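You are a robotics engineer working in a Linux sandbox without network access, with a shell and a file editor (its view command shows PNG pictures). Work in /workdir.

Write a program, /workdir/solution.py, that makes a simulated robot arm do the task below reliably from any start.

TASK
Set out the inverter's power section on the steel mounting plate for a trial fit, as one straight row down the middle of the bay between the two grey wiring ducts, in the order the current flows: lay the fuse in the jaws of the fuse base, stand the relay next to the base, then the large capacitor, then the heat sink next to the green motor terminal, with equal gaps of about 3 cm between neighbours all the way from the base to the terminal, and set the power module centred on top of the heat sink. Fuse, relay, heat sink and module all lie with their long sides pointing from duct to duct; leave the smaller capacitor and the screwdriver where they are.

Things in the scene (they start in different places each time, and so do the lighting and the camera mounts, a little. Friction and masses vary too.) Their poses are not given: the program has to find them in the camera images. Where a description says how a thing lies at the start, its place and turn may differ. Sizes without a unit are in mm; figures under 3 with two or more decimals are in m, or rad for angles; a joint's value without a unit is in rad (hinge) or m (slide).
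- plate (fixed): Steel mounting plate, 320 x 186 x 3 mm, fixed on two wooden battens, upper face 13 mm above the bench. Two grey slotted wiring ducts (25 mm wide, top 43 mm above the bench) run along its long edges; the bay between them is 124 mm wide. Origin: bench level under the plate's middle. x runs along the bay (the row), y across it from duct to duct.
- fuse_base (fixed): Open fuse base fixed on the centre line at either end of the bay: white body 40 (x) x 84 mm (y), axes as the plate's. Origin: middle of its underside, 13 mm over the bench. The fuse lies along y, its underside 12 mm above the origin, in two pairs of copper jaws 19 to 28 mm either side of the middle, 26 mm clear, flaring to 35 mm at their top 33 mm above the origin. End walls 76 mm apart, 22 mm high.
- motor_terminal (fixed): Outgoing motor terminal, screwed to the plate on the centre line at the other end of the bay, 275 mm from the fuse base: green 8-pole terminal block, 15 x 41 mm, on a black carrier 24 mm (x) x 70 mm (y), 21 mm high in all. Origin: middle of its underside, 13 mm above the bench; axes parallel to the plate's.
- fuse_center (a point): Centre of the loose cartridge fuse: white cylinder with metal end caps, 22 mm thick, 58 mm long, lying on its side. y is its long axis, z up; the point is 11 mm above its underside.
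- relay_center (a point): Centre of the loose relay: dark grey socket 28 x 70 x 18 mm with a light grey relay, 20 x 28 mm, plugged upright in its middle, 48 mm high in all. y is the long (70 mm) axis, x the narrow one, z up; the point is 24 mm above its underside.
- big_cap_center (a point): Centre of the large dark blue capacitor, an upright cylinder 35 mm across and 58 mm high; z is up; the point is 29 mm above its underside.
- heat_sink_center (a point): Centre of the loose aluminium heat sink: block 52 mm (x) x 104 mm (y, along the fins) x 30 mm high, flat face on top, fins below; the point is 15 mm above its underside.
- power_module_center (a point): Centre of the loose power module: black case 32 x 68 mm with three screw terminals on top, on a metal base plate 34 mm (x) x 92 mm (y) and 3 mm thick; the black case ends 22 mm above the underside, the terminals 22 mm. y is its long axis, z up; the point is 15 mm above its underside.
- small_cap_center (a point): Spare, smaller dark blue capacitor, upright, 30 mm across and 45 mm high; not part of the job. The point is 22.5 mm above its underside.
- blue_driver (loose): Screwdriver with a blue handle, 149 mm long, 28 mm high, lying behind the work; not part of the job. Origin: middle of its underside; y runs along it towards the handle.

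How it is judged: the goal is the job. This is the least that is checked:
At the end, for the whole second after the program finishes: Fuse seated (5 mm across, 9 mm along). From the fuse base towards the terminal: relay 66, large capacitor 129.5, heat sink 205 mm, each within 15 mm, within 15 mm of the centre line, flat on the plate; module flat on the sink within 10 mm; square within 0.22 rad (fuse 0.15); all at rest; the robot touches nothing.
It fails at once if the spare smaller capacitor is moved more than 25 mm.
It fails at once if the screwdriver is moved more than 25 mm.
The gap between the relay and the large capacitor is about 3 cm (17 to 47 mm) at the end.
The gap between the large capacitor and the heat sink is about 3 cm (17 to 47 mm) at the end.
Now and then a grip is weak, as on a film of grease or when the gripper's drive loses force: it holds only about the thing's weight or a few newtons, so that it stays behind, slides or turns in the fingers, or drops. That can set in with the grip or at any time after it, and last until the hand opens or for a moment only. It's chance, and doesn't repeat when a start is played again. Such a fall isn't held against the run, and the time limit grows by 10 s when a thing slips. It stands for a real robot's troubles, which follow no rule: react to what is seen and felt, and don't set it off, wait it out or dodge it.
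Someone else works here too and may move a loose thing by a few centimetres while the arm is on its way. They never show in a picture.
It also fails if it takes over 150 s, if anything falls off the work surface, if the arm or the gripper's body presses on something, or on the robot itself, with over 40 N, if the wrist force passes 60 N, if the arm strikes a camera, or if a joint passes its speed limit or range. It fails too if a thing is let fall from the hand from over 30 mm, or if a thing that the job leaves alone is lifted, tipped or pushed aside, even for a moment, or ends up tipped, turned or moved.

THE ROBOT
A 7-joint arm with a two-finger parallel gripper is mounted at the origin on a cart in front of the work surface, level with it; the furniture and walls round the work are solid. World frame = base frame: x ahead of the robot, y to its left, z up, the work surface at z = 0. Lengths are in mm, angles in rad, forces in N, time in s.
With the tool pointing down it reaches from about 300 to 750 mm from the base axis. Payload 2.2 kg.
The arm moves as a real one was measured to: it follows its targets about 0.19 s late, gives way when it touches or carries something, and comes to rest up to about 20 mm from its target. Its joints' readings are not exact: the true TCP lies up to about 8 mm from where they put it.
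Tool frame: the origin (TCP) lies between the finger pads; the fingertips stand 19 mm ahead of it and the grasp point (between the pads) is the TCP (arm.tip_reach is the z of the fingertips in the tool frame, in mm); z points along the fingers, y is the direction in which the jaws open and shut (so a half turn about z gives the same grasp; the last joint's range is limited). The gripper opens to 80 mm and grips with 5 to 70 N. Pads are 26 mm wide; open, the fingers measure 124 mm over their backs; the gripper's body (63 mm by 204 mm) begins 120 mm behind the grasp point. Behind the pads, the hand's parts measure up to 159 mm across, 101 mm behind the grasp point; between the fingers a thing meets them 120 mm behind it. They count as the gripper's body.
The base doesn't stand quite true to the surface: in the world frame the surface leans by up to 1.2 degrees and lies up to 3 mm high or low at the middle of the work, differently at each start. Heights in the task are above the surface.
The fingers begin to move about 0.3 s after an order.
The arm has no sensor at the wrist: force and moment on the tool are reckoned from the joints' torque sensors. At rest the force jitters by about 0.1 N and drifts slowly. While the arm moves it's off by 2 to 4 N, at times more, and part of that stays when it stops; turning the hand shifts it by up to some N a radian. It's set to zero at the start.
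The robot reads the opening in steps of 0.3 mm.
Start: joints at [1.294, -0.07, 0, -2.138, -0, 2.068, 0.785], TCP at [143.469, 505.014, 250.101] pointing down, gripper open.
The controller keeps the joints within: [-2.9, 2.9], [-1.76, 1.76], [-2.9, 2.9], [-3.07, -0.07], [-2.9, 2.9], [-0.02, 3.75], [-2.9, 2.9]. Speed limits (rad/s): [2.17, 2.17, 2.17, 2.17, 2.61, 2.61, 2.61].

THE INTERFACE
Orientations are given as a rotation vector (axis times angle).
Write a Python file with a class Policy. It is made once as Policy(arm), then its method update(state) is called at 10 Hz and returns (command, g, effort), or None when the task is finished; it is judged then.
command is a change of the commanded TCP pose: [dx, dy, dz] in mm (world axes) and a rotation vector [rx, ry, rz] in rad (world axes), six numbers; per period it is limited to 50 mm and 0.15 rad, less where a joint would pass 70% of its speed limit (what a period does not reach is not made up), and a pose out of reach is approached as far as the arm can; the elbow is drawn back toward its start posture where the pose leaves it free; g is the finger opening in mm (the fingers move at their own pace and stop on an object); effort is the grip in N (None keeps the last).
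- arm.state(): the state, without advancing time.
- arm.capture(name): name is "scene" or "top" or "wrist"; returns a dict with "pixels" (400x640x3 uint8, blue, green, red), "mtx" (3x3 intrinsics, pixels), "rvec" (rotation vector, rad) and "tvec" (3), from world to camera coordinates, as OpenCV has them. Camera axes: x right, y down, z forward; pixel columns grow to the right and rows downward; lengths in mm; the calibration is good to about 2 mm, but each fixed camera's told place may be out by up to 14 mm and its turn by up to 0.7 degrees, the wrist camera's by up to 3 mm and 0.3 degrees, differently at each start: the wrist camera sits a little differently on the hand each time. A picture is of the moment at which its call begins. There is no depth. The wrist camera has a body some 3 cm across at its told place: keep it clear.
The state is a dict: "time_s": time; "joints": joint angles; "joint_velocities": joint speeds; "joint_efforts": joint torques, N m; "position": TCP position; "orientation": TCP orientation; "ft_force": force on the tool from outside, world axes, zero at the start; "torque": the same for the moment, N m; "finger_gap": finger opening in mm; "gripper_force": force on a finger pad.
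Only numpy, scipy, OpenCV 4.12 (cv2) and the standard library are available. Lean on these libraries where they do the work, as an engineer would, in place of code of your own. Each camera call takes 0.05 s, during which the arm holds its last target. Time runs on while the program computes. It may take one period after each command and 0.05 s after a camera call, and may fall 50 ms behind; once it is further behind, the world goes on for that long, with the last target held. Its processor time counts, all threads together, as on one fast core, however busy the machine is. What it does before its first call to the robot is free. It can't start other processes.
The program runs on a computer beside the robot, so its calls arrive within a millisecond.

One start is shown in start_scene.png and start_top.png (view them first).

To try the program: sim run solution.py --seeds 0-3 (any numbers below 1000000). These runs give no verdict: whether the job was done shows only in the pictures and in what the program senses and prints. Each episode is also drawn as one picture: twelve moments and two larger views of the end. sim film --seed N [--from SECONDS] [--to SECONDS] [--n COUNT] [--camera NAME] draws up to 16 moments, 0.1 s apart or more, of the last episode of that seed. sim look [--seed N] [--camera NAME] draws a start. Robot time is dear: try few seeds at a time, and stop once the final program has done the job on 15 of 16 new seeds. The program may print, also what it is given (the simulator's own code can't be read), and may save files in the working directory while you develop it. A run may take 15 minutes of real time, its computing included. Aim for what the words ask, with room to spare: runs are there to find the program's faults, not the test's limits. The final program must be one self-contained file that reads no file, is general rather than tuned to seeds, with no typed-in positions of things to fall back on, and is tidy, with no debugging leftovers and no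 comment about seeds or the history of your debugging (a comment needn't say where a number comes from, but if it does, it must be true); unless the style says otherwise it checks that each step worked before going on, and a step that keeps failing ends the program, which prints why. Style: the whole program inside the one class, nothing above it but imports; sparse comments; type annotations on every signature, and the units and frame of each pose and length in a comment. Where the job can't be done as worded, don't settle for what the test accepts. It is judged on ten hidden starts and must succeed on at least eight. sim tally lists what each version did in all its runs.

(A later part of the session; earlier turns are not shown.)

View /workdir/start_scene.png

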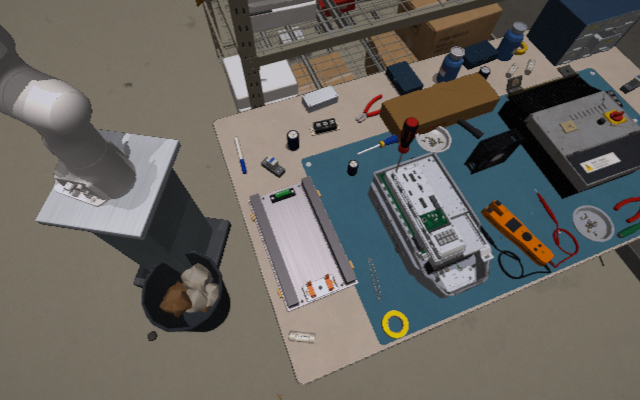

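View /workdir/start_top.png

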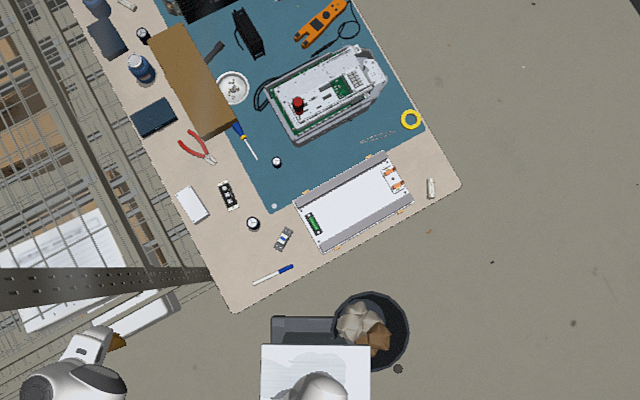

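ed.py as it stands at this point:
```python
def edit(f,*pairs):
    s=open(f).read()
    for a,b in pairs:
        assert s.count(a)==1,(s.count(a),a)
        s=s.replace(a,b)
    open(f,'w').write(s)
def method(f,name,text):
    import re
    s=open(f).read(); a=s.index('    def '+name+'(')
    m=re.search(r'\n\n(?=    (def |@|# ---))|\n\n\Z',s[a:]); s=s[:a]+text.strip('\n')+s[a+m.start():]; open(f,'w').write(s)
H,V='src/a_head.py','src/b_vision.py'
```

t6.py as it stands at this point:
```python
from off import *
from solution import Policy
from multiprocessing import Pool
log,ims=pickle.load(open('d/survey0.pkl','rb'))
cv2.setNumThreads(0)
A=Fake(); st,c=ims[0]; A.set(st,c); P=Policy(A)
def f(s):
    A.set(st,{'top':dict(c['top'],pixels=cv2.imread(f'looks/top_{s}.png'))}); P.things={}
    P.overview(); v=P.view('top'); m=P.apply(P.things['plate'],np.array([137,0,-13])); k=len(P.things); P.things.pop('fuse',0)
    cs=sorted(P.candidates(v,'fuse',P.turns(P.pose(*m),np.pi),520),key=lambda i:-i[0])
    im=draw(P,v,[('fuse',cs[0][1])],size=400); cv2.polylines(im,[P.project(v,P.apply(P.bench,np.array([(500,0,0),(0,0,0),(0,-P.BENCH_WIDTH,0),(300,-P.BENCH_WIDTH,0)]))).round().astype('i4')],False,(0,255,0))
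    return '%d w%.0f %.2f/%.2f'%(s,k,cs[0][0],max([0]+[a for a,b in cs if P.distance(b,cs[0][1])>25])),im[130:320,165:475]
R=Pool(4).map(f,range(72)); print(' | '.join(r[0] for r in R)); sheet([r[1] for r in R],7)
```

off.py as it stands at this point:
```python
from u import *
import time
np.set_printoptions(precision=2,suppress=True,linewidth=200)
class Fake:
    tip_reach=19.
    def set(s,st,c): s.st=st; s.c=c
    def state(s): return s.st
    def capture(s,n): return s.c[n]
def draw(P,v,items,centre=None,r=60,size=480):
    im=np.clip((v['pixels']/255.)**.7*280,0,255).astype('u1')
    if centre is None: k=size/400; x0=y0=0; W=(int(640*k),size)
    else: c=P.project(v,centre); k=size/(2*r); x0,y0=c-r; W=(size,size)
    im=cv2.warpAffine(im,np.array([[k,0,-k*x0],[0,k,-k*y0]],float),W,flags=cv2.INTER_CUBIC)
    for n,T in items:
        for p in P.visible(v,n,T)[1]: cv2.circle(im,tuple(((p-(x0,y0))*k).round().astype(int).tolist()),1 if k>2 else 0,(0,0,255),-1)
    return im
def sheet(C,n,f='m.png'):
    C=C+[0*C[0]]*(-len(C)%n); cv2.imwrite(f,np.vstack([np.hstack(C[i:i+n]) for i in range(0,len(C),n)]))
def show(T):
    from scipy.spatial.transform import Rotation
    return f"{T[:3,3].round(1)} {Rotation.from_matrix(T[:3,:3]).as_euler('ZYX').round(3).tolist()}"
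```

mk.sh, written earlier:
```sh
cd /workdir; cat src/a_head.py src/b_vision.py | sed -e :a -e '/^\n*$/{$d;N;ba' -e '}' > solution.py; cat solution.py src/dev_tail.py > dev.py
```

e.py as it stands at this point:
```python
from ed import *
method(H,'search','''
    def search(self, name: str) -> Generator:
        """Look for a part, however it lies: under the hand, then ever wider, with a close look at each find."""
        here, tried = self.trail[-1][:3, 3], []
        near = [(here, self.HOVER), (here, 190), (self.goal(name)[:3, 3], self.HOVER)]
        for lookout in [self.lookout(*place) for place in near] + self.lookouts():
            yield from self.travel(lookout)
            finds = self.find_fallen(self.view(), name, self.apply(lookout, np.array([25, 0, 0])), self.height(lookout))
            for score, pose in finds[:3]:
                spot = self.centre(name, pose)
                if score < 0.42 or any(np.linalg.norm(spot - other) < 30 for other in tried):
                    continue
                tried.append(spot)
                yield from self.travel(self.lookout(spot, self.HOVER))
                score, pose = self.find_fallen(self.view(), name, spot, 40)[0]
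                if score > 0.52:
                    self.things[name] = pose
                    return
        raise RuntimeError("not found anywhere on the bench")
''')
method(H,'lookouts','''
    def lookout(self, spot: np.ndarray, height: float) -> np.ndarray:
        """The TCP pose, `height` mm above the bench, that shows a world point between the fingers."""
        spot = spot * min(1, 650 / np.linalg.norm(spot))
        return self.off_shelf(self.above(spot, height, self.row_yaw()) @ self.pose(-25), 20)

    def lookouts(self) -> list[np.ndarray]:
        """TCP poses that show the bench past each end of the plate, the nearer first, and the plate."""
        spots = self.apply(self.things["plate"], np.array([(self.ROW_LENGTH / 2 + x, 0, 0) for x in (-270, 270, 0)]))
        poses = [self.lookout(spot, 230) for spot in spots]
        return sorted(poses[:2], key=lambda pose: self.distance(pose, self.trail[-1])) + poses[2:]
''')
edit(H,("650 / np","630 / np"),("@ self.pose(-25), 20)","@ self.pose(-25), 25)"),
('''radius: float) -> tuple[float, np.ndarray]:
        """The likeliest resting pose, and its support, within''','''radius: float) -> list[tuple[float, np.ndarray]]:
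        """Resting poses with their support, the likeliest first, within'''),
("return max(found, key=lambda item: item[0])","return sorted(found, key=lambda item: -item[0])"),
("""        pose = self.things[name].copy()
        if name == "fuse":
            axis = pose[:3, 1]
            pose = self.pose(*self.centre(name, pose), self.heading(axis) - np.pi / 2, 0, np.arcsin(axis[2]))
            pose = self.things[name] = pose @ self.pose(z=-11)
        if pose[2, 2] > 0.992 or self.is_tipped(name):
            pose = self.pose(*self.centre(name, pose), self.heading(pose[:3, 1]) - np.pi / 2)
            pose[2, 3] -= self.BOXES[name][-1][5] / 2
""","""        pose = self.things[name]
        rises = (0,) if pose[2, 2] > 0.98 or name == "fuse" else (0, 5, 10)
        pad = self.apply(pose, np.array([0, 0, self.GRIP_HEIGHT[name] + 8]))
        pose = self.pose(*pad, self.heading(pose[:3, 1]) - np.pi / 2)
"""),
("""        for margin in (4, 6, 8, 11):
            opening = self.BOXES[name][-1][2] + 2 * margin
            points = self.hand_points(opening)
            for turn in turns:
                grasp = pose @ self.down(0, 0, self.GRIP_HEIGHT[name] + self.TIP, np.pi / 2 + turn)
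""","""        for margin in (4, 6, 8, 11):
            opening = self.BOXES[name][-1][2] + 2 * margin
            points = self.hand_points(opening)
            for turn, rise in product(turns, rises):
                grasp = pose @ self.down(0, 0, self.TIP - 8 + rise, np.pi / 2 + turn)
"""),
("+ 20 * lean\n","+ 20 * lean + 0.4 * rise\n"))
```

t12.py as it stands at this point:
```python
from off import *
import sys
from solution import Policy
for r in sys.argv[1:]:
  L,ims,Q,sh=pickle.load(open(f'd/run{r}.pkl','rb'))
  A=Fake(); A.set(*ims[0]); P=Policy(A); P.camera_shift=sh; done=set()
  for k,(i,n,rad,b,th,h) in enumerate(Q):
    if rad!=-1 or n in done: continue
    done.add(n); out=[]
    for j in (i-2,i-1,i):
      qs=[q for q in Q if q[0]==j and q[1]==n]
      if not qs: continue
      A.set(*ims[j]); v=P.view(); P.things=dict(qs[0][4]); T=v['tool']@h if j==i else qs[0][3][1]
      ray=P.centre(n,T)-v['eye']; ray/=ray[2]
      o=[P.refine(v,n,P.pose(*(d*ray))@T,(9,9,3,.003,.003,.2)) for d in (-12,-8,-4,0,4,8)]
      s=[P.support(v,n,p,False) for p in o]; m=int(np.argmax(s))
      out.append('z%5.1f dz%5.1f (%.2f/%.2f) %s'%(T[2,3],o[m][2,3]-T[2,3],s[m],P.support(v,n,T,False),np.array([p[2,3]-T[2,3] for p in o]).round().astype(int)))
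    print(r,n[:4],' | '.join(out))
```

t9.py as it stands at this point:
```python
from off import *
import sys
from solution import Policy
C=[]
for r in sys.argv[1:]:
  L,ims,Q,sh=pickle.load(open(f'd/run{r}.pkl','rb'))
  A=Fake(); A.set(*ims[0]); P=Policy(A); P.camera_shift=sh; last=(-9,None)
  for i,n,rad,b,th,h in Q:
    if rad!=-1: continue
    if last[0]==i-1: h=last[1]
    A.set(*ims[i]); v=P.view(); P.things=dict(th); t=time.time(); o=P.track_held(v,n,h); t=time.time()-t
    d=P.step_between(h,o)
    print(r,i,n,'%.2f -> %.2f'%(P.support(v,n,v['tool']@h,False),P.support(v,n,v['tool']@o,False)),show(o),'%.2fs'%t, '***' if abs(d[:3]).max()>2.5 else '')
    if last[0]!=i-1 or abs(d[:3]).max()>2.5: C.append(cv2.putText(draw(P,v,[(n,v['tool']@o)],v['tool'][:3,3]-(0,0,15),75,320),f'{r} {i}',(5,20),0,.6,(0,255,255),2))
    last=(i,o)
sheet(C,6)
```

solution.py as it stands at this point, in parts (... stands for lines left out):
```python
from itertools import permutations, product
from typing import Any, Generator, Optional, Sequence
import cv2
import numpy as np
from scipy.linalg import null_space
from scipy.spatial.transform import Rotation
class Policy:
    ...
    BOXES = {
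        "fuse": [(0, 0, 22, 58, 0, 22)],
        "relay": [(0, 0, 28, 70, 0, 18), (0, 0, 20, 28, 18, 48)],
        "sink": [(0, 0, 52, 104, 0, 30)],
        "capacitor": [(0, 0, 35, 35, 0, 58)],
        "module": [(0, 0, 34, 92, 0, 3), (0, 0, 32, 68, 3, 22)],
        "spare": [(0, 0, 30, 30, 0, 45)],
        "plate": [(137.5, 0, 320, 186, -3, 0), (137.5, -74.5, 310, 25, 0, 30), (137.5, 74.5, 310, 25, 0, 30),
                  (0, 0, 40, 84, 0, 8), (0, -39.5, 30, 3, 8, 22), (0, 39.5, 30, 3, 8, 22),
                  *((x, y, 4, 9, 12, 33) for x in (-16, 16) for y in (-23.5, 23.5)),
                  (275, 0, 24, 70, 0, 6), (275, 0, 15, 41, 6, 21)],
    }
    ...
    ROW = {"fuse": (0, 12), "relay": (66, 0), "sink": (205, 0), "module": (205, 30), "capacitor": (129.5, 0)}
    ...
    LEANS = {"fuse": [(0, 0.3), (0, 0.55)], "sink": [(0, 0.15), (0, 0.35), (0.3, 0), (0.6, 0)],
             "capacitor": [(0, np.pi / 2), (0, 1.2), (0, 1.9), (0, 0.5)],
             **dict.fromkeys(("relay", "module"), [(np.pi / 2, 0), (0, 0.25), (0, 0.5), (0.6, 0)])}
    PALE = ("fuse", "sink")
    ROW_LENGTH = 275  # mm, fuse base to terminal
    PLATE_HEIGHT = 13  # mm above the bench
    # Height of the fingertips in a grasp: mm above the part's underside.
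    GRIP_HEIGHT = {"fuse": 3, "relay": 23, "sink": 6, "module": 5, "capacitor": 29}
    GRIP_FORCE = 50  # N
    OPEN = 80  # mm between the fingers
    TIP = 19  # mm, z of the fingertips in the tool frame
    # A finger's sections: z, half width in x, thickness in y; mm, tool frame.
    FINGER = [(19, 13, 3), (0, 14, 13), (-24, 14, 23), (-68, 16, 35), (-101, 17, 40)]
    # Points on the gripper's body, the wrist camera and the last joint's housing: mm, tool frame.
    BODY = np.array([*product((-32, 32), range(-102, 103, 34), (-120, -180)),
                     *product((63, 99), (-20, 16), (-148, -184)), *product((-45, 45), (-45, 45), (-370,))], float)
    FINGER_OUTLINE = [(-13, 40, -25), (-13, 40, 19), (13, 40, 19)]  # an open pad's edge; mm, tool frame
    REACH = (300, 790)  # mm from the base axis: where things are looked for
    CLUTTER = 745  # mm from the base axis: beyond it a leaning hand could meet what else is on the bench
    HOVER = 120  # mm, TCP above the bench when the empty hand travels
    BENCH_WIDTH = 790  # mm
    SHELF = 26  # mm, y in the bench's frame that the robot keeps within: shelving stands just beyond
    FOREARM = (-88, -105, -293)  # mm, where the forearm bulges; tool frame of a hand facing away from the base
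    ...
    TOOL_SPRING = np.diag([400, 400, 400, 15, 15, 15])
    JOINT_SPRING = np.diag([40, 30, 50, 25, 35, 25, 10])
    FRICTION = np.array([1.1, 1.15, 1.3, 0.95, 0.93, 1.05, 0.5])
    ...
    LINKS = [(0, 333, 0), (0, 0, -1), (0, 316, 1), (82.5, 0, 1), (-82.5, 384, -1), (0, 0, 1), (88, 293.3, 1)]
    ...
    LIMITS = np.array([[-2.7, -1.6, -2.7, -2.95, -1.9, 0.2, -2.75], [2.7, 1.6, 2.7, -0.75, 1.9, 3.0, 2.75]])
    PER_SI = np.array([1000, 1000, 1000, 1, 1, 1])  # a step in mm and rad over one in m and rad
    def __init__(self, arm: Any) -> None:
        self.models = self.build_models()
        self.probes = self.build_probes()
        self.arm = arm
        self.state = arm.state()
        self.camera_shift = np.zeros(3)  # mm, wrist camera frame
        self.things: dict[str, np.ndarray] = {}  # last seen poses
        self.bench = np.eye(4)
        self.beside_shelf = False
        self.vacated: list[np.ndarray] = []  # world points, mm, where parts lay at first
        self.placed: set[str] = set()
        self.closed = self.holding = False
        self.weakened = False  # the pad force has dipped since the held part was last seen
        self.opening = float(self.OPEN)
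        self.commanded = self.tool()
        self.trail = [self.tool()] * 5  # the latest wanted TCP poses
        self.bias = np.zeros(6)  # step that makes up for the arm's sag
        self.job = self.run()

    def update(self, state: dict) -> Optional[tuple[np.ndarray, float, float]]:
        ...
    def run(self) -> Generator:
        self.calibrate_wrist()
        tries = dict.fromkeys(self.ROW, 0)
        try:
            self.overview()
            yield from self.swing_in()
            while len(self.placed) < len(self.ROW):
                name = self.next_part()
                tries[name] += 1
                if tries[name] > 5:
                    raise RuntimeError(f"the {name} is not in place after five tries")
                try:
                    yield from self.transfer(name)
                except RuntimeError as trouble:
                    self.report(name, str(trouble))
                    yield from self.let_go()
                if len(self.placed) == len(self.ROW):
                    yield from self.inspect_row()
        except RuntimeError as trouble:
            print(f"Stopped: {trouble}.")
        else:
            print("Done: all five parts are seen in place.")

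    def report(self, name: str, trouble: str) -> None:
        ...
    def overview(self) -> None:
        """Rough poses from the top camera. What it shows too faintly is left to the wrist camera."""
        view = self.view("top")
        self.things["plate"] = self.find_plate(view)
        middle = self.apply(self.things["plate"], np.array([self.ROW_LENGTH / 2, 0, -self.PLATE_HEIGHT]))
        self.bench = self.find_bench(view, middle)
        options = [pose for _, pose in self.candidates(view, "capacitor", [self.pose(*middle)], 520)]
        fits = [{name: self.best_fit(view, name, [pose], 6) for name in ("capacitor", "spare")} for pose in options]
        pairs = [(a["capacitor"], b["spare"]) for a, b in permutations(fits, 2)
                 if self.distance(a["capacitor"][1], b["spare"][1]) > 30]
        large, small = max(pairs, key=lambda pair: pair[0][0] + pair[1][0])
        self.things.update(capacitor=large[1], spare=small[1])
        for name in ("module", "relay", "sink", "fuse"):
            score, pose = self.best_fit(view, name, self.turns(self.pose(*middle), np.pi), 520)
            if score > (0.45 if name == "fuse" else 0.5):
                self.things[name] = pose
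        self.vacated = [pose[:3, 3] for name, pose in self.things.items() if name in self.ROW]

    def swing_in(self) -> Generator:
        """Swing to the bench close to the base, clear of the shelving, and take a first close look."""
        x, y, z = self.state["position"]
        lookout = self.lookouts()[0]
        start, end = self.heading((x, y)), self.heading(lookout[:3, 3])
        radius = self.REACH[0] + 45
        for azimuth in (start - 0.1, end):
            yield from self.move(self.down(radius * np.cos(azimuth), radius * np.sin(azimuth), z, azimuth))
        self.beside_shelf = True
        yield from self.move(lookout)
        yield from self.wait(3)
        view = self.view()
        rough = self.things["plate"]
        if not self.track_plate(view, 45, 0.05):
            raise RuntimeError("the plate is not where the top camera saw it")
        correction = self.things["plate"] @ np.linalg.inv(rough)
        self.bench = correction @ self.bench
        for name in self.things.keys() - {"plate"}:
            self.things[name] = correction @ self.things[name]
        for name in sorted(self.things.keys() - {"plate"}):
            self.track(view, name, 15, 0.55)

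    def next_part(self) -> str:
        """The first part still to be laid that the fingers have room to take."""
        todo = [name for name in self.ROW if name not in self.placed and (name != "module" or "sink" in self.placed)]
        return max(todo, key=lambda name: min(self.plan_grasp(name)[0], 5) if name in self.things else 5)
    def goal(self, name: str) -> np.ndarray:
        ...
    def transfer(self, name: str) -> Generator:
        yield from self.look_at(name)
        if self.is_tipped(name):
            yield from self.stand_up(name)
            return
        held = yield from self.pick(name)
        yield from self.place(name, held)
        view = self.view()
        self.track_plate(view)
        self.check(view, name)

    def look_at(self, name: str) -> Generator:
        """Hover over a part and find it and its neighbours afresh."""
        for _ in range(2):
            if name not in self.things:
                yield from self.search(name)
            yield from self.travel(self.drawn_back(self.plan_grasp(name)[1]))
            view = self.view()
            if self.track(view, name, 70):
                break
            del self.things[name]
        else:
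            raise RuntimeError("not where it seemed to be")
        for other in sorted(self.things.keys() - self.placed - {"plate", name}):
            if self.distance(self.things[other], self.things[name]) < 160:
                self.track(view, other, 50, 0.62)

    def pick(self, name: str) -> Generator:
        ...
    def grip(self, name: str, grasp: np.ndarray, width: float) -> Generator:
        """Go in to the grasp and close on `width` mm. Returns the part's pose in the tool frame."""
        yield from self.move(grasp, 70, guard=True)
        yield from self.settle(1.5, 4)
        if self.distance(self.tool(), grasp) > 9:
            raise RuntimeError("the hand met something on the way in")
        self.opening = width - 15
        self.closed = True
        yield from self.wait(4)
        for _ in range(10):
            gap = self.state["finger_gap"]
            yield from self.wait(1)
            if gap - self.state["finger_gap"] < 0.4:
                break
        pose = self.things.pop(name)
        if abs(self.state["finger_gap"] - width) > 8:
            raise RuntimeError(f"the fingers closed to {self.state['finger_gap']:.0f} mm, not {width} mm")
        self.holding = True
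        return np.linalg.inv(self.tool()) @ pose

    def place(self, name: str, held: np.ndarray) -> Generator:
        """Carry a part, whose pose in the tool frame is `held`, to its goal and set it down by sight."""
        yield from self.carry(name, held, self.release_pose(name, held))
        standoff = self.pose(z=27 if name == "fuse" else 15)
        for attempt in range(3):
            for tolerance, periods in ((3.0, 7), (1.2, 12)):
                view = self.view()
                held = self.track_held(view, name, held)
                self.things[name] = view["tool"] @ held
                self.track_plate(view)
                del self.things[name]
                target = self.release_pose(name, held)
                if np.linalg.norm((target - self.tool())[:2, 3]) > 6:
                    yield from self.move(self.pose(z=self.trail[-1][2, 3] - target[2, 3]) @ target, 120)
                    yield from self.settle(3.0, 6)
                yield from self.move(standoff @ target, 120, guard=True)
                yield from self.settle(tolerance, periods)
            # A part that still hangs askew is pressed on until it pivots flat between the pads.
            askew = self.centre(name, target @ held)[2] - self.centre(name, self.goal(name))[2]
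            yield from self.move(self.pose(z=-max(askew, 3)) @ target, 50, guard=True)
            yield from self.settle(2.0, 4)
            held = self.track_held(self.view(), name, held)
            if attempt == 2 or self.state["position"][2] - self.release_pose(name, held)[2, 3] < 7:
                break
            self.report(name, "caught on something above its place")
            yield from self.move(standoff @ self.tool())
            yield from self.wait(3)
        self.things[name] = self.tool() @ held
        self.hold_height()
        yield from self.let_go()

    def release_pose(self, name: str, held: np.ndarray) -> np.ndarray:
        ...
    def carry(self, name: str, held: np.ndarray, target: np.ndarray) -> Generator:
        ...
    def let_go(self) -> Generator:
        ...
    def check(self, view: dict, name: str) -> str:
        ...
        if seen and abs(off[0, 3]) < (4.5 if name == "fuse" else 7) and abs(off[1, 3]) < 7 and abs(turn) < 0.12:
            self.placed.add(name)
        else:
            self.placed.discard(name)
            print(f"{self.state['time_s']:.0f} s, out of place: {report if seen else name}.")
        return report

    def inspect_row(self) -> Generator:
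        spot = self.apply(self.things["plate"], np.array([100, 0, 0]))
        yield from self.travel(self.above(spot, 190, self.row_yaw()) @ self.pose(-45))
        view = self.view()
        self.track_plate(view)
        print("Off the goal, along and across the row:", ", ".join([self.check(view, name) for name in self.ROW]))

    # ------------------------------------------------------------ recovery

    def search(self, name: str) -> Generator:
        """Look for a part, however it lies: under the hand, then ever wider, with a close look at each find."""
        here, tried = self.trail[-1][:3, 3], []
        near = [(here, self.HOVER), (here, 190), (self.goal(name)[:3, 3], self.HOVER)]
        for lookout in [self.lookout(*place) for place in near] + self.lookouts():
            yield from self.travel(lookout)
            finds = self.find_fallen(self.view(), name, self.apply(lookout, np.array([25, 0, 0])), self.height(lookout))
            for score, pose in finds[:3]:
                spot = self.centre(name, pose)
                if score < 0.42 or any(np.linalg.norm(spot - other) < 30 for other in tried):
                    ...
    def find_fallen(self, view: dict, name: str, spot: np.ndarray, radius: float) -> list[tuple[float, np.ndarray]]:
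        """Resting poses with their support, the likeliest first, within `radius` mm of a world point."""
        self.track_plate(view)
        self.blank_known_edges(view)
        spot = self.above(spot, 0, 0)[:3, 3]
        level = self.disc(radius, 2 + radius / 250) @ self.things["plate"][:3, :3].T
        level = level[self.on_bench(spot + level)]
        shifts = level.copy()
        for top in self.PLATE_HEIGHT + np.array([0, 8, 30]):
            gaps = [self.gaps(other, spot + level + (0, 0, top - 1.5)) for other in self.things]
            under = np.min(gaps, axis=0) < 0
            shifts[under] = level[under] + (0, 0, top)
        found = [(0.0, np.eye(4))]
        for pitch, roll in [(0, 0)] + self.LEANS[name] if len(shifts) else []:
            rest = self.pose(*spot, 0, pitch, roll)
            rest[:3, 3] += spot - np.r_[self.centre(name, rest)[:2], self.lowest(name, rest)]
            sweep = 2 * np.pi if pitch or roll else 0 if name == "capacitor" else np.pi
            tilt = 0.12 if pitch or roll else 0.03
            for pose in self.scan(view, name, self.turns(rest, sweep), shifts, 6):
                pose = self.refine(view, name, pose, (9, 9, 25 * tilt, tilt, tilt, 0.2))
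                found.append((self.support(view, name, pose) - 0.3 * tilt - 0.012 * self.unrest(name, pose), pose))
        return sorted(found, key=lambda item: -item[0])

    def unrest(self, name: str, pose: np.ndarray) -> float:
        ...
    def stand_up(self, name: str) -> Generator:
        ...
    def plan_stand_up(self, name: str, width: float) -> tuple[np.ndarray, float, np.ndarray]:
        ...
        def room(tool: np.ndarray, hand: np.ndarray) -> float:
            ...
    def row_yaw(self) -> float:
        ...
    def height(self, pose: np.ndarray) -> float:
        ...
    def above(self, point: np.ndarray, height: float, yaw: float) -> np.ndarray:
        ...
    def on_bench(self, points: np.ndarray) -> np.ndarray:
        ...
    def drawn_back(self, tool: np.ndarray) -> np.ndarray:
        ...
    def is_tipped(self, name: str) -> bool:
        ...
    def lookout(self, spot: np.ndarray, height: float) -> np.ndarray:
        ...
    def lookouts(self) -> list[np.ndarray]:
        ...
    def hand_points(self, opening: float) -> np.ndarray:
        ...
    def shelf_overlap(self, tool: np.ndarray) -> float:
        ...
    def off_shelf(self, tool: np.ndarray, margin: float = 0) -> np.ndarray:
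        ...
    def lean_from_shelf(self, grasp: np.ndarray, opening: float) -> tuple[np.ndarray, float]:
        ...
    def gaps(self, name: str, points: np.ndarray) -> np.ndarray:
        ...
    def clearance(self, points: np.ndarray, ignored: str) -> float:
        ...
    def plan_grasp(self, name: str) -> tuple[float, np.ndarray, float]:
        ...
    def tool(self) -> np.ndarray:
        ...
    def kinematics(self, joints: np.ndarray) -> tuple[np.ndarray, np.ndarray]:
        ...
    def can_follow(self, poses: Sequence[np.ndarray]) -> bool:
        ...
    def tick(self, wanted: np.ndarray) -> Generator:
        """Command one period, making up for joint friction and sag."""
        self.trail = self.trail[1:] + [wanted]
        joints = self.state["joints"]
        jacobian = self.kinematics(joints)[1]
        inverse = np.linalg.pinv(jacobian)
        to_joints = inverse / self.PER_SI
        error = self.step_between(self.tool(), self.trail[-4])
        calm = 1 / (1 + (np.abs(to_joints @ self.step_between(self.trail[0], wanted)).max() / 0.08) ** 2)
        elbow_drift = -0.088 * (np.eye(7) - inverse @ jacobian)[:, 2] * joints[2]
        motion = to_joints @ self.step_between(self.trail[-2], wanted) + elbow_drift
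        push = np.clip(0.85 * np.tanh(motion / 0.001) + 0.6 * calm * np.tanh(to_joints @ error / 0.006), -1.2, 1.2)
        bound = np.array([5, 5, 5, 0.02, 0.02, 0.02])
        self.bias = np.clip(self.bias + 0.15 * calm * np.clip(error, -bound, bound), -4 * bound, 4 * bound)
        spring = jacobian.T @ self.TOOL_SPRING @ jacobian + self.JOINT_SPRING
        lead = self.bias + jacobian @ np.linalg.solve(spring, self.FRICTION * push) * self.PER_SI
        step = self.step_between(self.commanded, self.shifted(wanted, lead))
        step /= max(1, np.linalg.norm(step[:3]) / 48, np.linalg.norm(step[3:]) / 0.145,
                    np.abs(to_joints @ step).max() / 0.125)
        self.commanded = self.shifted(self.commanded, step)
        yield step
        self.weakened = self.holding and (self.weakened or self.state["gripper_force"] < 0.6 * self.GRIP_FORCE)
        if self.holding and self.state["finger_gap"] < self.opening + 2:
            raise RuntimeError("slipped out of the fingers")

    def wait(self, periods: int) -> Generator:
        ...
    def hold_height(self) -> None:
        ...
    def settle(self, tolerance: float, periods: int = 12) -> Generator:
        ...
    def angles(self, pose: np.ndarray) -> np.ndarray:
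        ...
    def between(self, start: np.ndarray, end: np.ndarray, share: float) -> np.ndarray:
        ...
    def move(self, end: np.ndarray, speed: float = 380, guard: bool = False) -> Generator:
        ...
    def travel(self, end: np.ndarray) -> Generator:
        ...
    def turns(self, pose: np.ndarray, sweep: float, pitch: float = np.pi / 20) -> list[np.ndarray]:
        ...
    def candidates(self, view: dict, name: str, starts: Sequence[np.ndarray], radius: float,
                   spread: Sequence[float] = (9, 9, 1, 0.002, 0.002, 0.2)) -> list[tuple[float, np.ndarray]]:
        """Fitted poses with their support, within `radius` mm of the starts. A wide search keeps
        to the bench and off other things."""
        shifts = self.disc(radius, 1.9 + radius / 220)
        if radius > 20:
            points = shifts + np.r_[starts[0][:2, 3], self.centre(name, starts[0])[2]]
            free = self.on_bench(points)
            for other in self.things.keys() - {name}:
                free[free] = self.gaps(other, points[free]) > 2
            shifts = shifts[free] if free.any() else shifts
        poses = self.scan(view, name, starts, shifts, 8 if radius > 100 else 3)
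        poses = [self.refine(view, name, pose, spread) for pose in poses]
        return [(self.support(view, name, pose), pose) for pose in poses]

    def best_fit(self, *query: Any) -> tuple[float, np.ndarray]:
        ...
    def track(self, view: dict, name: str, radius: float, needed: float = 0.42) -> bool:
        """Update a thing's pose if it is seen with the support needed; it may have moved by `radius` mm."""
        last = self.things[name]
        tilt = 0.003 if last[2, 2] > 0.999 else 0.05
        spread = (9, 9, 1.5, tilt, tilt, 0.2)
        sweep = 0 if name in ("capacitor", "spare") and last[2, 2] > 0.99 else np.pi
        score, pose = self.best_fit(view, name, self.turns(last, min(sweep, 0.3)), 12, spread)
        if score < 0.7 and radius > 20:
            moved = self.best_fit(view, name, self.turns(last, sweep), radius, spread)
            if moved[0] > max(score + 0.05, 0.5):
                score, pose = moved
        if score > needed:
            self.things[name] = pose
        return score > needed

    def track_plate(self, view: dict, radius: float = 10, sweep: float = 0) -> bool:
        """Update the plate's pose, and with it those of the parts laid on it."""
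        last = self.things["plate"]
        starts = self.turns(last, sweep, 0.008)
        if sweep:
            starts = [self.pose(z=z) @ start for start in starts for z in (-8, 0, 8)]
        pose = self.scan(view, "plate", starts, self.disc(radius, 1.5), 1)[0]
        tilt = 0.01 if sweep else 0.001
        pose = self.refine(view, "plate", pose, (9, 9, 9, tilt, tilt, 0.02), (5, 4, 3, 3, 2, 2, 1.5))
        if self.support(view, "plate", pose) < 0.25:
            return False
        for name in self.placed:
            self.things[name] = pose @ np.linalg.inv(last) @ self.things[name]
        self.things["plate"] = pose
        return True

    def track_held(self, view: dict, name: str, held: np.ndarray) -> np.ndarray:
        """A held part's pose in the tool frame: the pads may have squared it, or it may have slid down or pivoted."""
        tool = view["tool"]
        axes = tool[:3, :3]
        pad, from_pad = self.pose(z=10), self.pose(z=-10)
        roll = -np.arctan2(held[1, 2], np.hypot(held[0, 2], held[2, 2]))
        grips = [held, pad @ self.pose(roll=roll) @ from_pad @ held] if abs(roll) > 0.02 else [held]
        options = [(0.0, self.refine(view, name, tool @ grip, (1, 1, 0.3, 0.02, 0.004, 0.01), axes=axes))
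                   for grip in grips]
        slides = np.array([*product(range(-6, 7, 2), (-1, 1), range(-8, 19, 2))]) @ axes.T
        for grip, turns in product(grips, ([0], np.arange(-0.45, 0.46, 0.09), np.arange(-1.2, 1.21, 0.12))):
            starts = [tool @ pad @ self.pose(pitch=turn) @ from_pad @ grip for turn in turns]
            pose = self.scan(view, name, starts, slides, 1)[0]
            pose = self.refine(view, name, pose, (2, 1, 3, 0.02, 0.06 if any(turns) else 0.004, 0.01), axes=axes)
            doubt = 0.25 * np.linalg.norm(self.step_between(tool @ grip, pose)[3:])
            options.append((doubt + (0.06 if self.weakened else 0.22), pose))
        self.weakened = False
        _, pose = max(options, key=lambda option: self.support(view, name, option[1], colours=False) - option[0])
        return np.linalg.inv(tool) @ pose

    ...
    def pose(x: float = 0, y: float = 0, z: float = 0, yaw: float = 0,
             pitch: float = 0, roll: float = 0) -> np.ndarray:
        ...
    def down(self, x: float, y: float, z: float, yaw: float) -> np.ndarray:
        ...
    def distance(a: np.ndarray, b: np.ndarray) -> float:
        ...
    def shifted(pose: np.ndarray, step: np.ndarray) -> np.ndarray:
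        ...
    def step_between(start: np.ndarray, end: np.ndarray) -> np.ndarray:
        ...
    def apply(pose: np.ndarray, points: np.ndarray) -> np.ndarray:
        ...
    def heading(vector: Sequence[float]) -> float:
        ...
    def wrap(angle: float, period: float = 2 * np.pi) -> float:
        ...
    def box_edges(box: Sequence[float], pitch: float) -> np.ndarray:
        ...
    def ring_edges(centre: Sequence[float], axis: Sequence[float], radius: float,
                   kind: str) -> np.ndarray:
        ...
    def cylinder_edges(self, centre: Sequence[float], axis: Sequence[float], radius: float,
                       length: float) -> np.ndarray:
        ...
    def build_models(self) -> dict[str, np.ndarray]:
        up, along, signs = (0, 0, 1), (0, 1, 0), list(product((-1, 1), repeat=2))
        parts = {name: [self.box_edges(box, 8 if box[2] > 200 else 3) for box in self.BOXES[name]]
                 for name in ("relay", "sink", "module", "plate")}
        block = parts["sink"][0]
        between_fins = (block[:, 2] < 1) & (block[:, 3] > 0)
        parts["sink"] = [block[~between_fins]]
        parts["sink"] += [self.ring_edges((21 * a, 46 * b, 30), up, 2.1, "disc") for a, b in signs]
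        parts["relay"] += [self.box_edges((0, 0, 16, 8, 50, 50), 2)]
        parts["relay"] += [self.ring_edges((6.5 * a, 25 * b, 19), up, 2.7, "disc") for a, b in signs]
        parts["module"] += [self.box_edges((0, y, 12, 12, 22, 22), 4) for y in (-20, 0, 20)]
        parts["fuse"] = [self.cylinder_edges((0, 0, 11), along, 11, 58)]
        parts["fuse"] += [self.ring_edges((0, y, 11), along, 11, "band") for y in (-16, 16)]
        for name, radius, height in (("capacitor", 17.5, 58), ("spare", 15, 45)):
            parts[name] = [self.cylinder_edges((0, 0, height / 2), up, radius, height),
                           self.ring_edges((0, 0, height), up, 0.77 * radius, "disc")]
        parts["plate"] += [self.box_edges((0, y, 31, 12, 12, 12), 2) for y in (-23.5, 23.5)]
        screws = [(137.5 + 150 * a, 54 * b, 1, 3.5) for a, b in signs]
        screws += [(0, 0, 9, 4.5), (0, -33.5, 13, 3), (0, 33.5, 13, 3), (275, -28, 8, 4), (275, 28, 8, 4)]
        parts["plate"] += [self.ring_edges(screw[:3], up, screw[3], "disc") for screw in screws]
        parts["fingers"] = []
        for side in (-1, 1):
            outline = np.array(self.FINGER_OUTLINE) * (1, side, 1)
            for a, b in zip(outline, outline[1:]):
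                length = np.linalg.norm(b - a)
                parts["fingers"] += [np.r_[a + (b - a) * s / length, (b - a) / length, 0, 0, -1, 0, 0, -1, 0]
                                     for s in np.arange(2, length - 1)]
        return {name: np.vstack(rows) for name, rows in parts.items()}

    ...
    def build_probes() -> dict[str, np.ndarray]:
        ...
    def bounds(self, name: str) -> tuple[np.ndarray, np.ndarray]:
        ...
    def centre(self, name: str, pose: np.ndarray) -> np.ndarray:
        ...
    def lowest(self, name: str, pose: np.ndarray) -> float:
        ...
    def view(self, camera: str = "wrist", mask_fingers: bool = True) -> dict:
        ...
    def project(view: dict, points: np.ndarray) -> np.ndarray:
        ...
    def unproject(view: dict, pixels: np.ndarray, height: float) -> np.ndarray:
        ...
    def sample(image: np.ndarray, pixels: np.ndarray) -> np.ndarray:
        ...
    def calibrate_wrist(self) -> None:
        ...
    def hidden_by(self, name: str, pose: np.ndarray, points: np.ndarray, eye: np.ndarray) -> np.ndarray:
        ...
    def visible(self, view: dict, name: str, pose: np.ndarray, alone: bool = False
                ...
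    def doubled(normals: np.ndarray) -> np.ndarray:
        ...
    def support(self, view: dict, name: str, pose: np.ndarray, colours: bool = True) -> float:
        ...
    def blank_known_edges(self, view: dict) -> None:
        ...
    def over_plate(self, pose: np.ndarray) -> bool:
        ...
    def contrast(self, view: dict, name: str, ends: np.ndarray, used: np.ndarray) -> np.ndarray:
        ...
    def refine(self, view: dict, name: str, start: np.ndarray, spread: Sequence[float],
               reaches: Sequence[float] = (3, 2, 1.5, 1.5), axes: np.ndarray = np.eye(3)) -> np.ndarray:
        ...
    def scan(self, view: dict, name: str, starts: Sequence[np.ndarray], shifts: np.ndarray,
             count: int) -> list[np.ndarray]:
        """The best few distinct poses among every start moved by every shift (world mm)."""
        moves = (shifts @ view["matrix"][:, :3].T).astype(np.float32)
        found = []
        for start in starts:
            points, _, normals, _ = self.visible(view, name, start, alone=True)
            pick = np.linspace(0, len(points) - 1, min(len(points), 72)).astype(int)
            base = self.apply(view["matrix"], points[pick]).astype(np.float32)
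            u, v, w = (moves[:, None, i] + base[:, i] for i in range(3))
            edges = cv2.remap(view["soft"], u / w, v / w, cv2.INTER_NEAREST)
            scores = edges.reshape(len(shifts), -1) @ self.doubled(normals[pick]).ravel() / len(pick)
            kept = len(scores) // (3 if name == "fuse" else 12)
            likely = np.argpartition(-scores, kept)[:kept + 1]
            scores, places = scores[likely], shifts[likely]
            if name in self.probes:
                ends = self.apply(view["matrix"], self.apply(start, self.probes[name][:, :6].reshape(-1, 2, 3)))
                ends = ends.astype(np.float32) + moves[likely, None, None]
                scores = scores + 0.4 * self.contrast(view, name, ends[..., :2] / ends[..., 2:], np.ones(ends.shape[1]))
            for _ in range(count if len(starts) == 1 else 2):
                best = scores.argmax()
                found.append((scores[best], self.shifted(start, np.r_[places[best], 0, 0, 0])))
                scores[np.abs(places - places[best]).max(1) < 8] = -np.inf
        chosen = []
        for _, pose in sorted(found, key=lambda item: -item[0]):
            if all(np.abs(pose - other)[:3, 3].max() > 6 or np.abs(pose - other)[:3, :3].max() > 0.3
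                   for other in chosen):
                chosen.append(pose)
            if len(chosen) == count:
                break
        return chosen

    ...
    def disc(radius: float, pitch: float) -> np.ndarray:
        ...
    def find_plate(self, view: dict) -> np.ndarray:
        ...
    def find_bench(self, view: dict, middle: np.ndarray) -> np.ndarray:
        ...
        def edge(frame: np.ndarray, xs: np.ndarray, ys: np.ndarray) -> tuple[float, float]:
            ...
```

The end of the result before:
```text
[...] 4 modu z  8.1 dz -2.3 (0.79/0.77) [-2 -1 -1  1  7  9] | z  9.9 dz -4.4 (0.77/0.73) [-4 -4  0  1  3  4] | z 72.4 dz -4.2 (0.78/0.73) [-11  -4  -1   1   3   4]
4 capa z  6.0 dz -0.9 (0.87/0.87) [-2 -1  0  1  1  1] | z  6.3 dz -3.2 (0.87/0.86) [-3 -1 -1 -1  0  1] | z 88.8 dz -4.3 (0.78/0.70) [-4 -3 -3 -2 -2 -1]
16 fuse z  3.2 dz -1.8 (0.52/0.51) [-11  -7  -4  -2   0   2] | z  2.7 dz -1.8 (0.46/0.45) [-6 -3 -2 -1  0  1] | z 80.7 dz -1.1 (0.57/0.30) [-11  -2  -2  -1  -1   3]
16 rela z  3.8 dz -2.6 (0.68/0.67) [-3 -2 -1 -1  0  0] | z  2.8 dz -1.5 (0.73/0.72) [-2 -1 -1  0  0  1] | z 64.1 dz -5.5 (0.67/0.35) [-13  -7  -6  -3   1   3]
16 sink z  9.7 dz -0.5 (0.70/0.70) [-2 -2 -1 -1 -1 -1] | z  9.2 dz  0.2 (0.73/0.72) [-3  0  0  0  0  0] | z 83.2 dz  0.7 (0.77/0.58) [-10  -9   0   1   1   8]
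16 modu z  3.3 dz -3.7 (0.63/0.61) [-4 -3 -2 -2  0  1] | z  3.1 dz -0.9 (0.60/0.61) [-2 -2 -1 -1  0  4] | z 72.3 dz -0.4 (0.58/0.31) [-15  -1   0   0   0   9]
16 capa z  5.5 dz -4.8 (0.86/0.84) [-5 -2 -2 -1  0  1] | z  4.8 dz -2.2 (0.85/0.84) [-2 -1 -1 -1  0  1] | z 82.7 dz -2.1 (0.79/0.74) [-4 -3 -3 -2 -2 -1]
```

```bash
cd /workdir && export OMP_NUM_THREADS=1 && cat > e.py <<'E'
from ed import *
edit(H,("""            options.append((doubt + (0.06 if self.weakened else 0.22), pose))
        self.weakened = False""","""            options.append((doubt, pose))"""),("doubt = 0.25 *","doubt = 0.05 + 0.25 *"),
("        self.weakened = False  # the pad force has dipped since the held part was last seen\n",""),
("""        self.weakened = self.holding and (self.weakened or self.state["gripper_force"] < 0.6 * self.GRIP_FORCE)
""",""),
("""        if score > needed:
            self.things[name] = pose
        return""","""        if score > needed:
            self.things[name] = self.fit_depth(view, name, pose, spread)
        return"""),
("""    def track_plate(""",'''    def fit_depth(self, view: dict, name: str, pose: np.ndarray, spread: Sequence[float]) -> np.ndarray:
        """The pose slid along the line of sight to where the thing's size fits best."""
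        sight = self.centre(name, pose) - view["eye"]
        poses = [self.refine(view, name, self.pose(*sight * z / sight[2]) @ pose, spread) for z in (0, -4, 4, -8, 8)]
        return max(poses, key=lambda other: self.support(view, name, other, False) - abs(other - pose)[2, 3] / 600)

    def track_plate('''),
("""        poses = [self.refine(view, name, pose, spread) for pose in poses]
""","""        if radius <= 20:
            poses.append(starts[len(starts) // 2])
        poses = [self.refine(view, name, pose, spread) for pose in poses]
"""),
("""        for name in sorted(self.things.keys() - {"plate"}):
            self.track(view, name, 15, 0.55)
""","""        for name in sorted(self.things.keys() - {"plate"}):
            if not self.track(view, name, 15, 0.55) and name in self.ROW:
                if self.visible(view, name, self.things[name])[3] > 0.8:
                    del self.things[name]
        self.find_missing(view, lookout[:3, 3], 260, 0.6)
        self.vacated = [pose[:3, 3] for name, pose in self.things.items() if name in self.ROW]
"""),
("""        for name in ("module", "relay", "sink", "fuse"):
            score, pose = self.best_fit(view, name, self.turns(self.pose(*middle), np.pi), 520)
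            if score > (0.45 if name == "fuse" else 0.5):
                self.things[name] = pose
        self.vacated = [pose[:3, 3] for name, pose in self.things.items() if name in self.ROW]
""",'''        self.find_missing(view, middle, 520, 0.52)

    def find_missing(self, view: dict, spot: np.ndarray, radius: float, needed: float) -> None:
        """Look for the parts not yet found, upright on the bench within `radius` mm of a world point."""
        start = self.pose(*self.above(spot, 0, 0)[:3, 3])
        for name in ("capacitor", "relay", "module", "sink", "fuse"):
            if name not in self.things:
                score, pose = self.best_fit(view, name, self.turns(start, np.pi * (name != "capacitor")), radius)
                if score > needed - 0.07 * (name == "fuse"):
                    self.things[name] = pose
'''),
("""        self.placed: set[str] = set()
""","""        self.handled: set[str] = set()
        self.placed: dict[str, str] = {}  # how far each part in the row is off its goal
"""),
("""        yield from self.move(grasp, 70, guard=True)
        yield from self.settle(1.5, 4)""","""        self.handled.add(name)
        yield from self.move(grasp, 70, guard=True)
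        yield from self.settle(1.5, 4)"""),
("for place in near]","for place in near if name in self.handled]"),
("""+ self.lookouts():
            yield""","""+ self.lookouts():
            if self.state["time_s"] > self.TIME_LIMIT - 14:
                raise TimeoutError(f"no time is left to look for the {name}")
            yield"""),
("""        found = [(0.0, np.eye(4))]
        for pitch, roll in [(0, 0)] + self.LEANS[name] if len(shifts) else []:""","""        found = [(0.0, np.eye(4))]
        if not len(shifts):
            return found
        for pitch, roll in [(0, 0)] + (self.LEANS[name] if name in self.handled else []):"""),
("""    GRIP_FORCE = 50""","""    TIME_LIMIT = 150  # s
    GRIP_FORCE = 50"""),
("""                if len(self.placed) == len(self.ROW):""","""                if len(self.placed) == len(self.ROW) and self.state["time_s"] < self.TIME_LIMIT - 10:"""),
("""        except RuntimeError as trouble:
            print(f"Stopped""","""        except (RuntimeError, TimeoutError) as trouble:
            print(f"Stopped"""),
("""print("Done: all five parts are seen in place.")""","""print("Done. Seen off the goal, along and across the row:", ", ".join(self.placed.values()))"""),
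("""        view = self.view()
        self.track_plate(view)
        self.check(view, name)
""","""        self.check(name)
"""),
("self.things.keys() - self.placed - {","self.things.keys() - self.placed.keys() - {"),
("""            if attempt == 2 or self.state["position"][2] - self.release_pose(name, held)[2, 3] < 7:""",
"""            short = self.state["position"][2] - self.release_pose(name, held)[2, 3]
            if attempt == 2 or short < (7 if name == "fuse" else 12):"""),
)
method(H,'check','''
    def seen_in_place(self, view: dict, name: str) -> bool:
        """Look for a part at its goal and note the outcome."""
        goal = self.goal(name)
        score, pose = self.best_fit(view, name, self.turns(goal, 0.5), 14, (4, 4, 0.3, 0.002, 0.002, 0.2))
        self.placed.pop(name, None)
        self.things.pop(name, None)
        if score > (0.3 if name == "fuse" else 0.45):
            self.things[name] = pose
            off = np.linalg.inv(goal) @ pose
            along, across = off[:2, 3]
            turn = 0.0 if name == "capacitor" else self.wrap(self.heading(off[:3, 0]), np.pi)
            if abs(along) < (4.5 if name == "fuse" else 6.5) and abs(across) < 6.5 and abs(turn) < 0.12:
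                self.placed[name] = f"{name} {along:+.1f} {across:+.1f} mm {turn:+.2f} rad"
        return name in self.placed

    def check(self, name: str) -> None:
        view = self.view()
        self.track_plate(view)
        if not self.seen_in_place(view, name):
            self.report(name, "not seen in its place")
''')
method(H,'inspect_row','''
    def inspect_row(self) -> Generator:
        """Look over the whole row, and closely at any part in doubt."""
        spot = self.apply(self.things["plate"], np.array([80, 0, 0]))
        yield from self.travel(self.above(spot, 190, self.row_yaw()) @ self.pose(-45))
        view = self.view()
        self.track_plate(view)
        before = self.things.copy()
        doubtful = [name for name in reversed(self.ROW) if not self.seen_in_place(view, name)]
        self.things = before | self.things
        for name in doubtful:
            yield from self.travel(self.above(self.goal(name)[:3, 3], self.HOVER, self.row_yaw()))
            self.check(name)
''')
edit(V,("""                scores = scores + 0.4 * self.contrast(view, name, ends[..., :2] / ends[..., 2:], np.ones(ends.shape[1]))
""","""                verdicts = self.contrast(view, name, ends[..., :2] / ends[..., 2:], np.ones(ends.shape[1]))
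                if name == "fuse":  # colours tell nothing in the white and copper base
                    verdicts[np.linalg.norm(places + (start - self.things["plate"])[:3, 3], axis=1) < 45] = 0.7
                scores = scores + 0.4 * verdicts
"""),
("""        parts["fuse"] = [self.cylinder_edges((0, 0, 11), along, 11, 58)]
""","""        caps, waist = (self.cylinder_edges((0, 0, 11), along, radius, 58) for radius in (11, 10.4))
        parts["fuse"] = [caps[np.abs(caps[:, 1]) > 16], waist[np.abs(waist[:, 1]) < 16]]
"""))
E
python3 e.py; sh mk.sh; python3 -V; python3 t12.py 100 101 102 2 0 4 16 | grep fuse; python3 t6.py; cat > t13.py <<'E'
from off import *
import sys
from solution import Policy
for r in sys.argv[1:]:
  L,ims,Q,sh=pickle.load(open(f'd/run{r}.pkl','rb'))
  A=Fake(); A.set(*ims[1]); P=Policy(A); P.camera_shift=sh; P.overview(); v=P.view('top'); print(r,{n:(T[:2,3].round().tolist(),round(P.support(v,n,T),2)) for n,T in P.things.items()})
  for i,n,rad,b,th,h in Q:
    if rad==14 and n=='fuse':
      A.set(*ims[i]); v=P.view(); P.things=dict(th); o=P.seen_in_place(v,n); s=P.support(v,n,P.things[n]) if n in P.things else 0; P.things.pop(n,0); pl=P.placed.pop(n,None)
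      f=P.find_fallen(v,n,P.goal(n)[:3,3],40)[0]
      print('  ',i,'%.2f -> %.2f'%(b[0],s),pl,'fallen %.2f'%f[0],(np.linalg.inv(P.goal(n))@f[1])[:3,3])
E
python3 t13.py 100 101 102 2 0 4 16 A
```

```text
Python 3.13.15
100 fuse z  6.2 dz -5.5 (0.43/0.40) [-8 -6 -3 -2  1  4] | z  5.4 dz -1.6 (0.47/0.43) [-5 -4 -3 -2  0  3] | z 72.0 dz -2.8 (0.63/0.58) [-4 -3 -3 -2  0  4]
101 fuse z  1.7 dz -2.0 (0.48/0.48) [-8 -4 -2  0  3  5] | z  1.0 dz  1.0 (0.56/0.55) [-4 -2  0  0  1  2] | z 67.0 dz  1.7 (0.69/0.66) [-7  0  1  1  2  2]
102 fuse z  1.9 dz -3.0 (0.47/0.47) [-9 -7 -5 -3  0  7] | z  0.0 dz -6.7 (0.47/0.45) [-7 -5 -4 -2 -1  0] | z 63.1 dz -3.7 (0.62/0.45) [-4 -4 -3 -3 -2  5]
2 fuse z  3.8 dz -2.1 (0.53/0.53) [-12  -6  -2   1   3   5] | z  3.7 dz  2.6 (0.59/0.56) [-8 -4 -1  0  2  3] | z 77.7 dz  3.2 (0.59/0.38) [-9 -4  0  2  2  3]
0 fuse z  4.2 dz  1.3 (0.57/0.56) [-7 -5 -3 -2  0  1] | z  2.1 dz -0.7 (0.61/0.61) [-3 -2 -1 -1  0  1] | z 64.6 dz -1.1 (0.63/0.55) [-2 -1 -1  0  0  1]
4 fuse z 16.3 dz -7.5 (0.53/0.44) [-9 -7 -6 -4 -2  4] | z 13.8 dz -4.9 (0.52/0.45) [-7 -5 -3 -2 -1  1] | z 72.4 dz -4.6 (0.63/0.31) [-7 -6 -5 -5  1  4]
16 fuse z  3.2 dz  0.4 (0.52/0.52) [-8 -5 -3 -1  0  2] | z  2.7 dz -1.4 (0.48/0.47) [-4 -3 -1 -1  0  1] | z 80.7 dz -1.0 (0.59/0.29) [-11  -3  -1  -1  -1   1]
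0 w7 0.51/0.34 | 1 w7 0.60/0.36 | 2 w7 0.54/0.41 | 3 w7 0.54/0.40 | 4 w7 0.53/0.39 | 5 w7 0.51/0.31 | 6 w7 0.54/0.36 | 7 w7 0.56/0.00 | 8 w7 0.48/0.36 | 9 w7 0.54/0.35 | 10 w7 0.53/0.42 | 11 w7 0.52/0.44 | 12 w7 0.54/0.42 | 13 w7 0.56/0.37 | 14 w7 0.54/0.37 | 15 w7 0.53/0.38 | 16 w7 0.59/0.41 | 17 w7 0.60/0.19 | 18 w7 0.54/0.39 | 19 w7 0.55/0.42 | 20 w7 0.55/0.39 | 21 w6 0.51/0.46 | 22 w7 0.47/0.34 | 23 w7 0.53/0.33 | 24 w7 0.60/0.37 | 25 w7 0.50/0.41 | 26 w7 0.58/0.39 | 27 w7 0.56/0.17 | 28 w7 0.58/0.42 | 29 w7 0.53/0.36 | 30 w7 0.57/0.36 | 31 w7 0.54/0.38 | 32 w7 0.57/0.39 | 33 w7 0.57/0.42 | 34 w7 0.54/0.37 | 35 w7 0.54/0.43 | 36 w7 0.56/0.36 | 37 w7 0.54/0.40 | 38 w7 0.51/0.37 | 39 w7 0.52/0.41 | 40 w7 0.59/0.39 | 41 w7 0.58/0.41 | 42 w7 0.51/0.39 | 43 w7 0.50/0.36 | 44 w7 0.55/0.40 | 45 w7 0.59/0.40 | 46 w7 0.54/0.39 | 47 w7 0.53/0.44 | 48 w7 0.57/0.38 | 49 w7 0.54/0.40 | 50 w7 0.50/0.39 | 51 w7 0.53/0.37 | 52 w7 0.57/0.57 | 53 w7 0.52/0.38 | 54 w7 0.58/0.39 | 55 w7 0.58/0.35 | 56 w7 0.56/0.35 | 57 w7 0.59/0.44 | 58 w7 0.55/0.38 | 59 w7 0.60/0.39 | 60 w7 0.49/0.38 | 61 w7 0.56/0.40 | 62 w7 0.60/0.40 | 63 w7 0.56/0.38 | 64 w7 0.60/0.42 | 65 w7 0.51/0.39 | 66 w7 0.55/0.39 | 67 w7 0.58/0.29 | 68 w7 0.56/0.40 | 69 w7 0.48/0.41 | 70 w7 0.56/0.39 | 71 w7 0.55/0.37
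100 {'plate': ([532.0, 125.0], 0.46), 'capacitor': ([592.0, 359.0], 0.85), 'spare': ([689.0, 130.0], 0.84), 'relay': ([652.0, -235.0], 0.64), 'module': ([394.0, 202.0], 0.72), 'sink': ([494.0, 299.0], 0.73), 'fuse': ([616.0, 253.0], 0.55)}
   8 0.46 -> 0.48 fuse -0.4 +1.6 mm +0.00 rad fallen 0.47 [ 0.28  0.66 -3.93]
   39 0.17 -> 0.35 fuse -0.3 +1.5 mm -0.02 rad fallen 0.31 [-1.68  2.34 -3.97]
101 {'plate': ([645.0, -164.0], 0.51), 'capacitor': ([451.0, 133.0], 0.89), 'spare': ([669.0, 180.0], 0.88), 'relay': ([590.0, 357.0], 0.66), 'module': ([484.0, 290.0], 0.8), 'sink': ([535.0, 192.0], 0.66), 'fuse': ([596.0, -292.0], 0.58)}
   8 0.56 -> 0.56 fuse -1.2 -2.2 mm +0.01 rad fallen 0.48 [ 0.52 -0.47 -3.86]
   33 0.37 -> 0.37 fuse -1.2 -1.6 mm -0.00 rad fallen 0.46 [ 15.85 -14.87  -4.02]
102 {'plate': ([660.0, -114.0], 0.54), 'capacitor': ([625.0, 313.0], 0.85), 'spare': ([683.0, 167.0], 0.78), 'relay': ([559.0, 334.0], 0.63), 'module': ([426.0, 211.0], 0.57), 'sink': ([453.0, 315.0], 0.73), 'fuse': ([600.0, -232.0], 0.56)}
   8 0.46 -> 0.44 fuse -2.4 -1.6 mm +0.00 rad fallen 0.41 [-2.25 -0.19 -3.99]
   44 0.21 -> 0.46 fuse -0.2 -1.5 mm +0.00 rad fallen 0.42 [-1.2  -1.1  -4.02]
   55 0.48 -> 0.45 fuse -1.4 -0.2 mm +0.00 rad fallen 0.38 [-1.27  1.13 -4.01]
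   56 0.14 -> 0.40 fuse -2.9 -0.9 mm -0.02 rad fallen 0.50 [ 0.08 -0.48 -3.95]
2 {'plate': ([610.0, -170.0], 0.53), 'capacitor': ([597.0, 258.0], 0.83), 'spare': ([660.0, 155.0], 0.82), 'relay': ([438.0, 191.0], 0.63), 'module': ([650.0, -303.0], 0.74), 'sink': ([501.0, 323.0], 0.74), 'fuse': ([605.0, 363.0], 0.53)}
   8 0.58 -> 0.58 fuse +1.3 -0.7 mm +0.00 rad fallen 0.46 [ 2.11  0.76 -3.98]
   33 0.36 -> 0.42 fuse +2.5 -0.7 mm -0.00 rad fallen 0.42 [-0.26 -1.23 -4.01]
0 {'plate': ([641.0, -92.0], 0.51), 'capacitor': ([630.0, 352.0], 0.85), 'spare': ([709.0, 116.0], 0.84), 'relay': ([576.0, 286.0], 0.62), 'module': ([402.0, 222.0], 0.73), 'sink': ([507.0, 338.0], 0.74), 'fuse': ([557.0, -191.0], 0.51)}
   8 0.57 -> 0.59 fuse -1.5 +0.9 mm +0.00 rad fallen 0.52 [-1.52  2.25 -3.81]
   33 0.45 -> 0.48 fuse -2.5 +1.0 mm +0.00 rad fallen 0.31 [-4.03  1.54 -4.1 ]
4 {'plate': ([591.0, -175.0], 0.48), 'capacitor': ([479.0, 247.0], 0.83), 'spare': ([665.0, 125.0], 0.83), 'relay': ([579.0, 281.0], 0.67), 'module': ([471.0, 159.0], 0.8), 'sink': ([379.0, 288.0], 0.67), 'fuse': ([607.0, -310.0], 0.58)}
   11 0.60 -> 0.60 fuse -2.5 +0.6 mm +0.00 rad fallen 0.55 [-3.52  1.7  -3.8 ]
   36 0.39 -> 0.41 fuse -0.5 -0.5 mm -0.00 rad fallen 0.38 [ -0.54 -14.71  -4.03]
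16 {'plate': ([587.0, -177.0], 0.46), 'capacitor': ([479.0, 167.0], 0.81), 'spare': ([664.0, 171.0], 0.87), 'relay': ([560.0, 299.0], 0.69), 'module': ([338.0, 247.0], 0.77), 'sink': ([628.0, -296.0], 0.73), 'fuse': ([464.0, 319.0], 0.56)}
   8 0.58 -> 0.57 fuse -1.0 -0.5 mm -0.01 rad fallen 0.52 [-1.02  0.88 -3.95]
   33 0.46 -> 0.45 fuse -0.2 -1.2 mm +0.00 rad fallen 0.41 [15.36 -2.63 -4.01]
A {'plate': ([610.0, -170.0], 0.53), 'capacitor': ([597.0, 258.0], 0.83), 'spare': ([660.0, 155.0], 0.82), 'relay': ([438.0, 191.0], 0.63), 'module': ([650.0, -303.0], 0.74), 'sink': ([501.0, 323.0], 0.74), 'fuse': ([605.0, 363.0], 0.53)}
   11 -0.20 -> 0.00 None fallen 0.32 [-0.08 17.62 -4.15]
```

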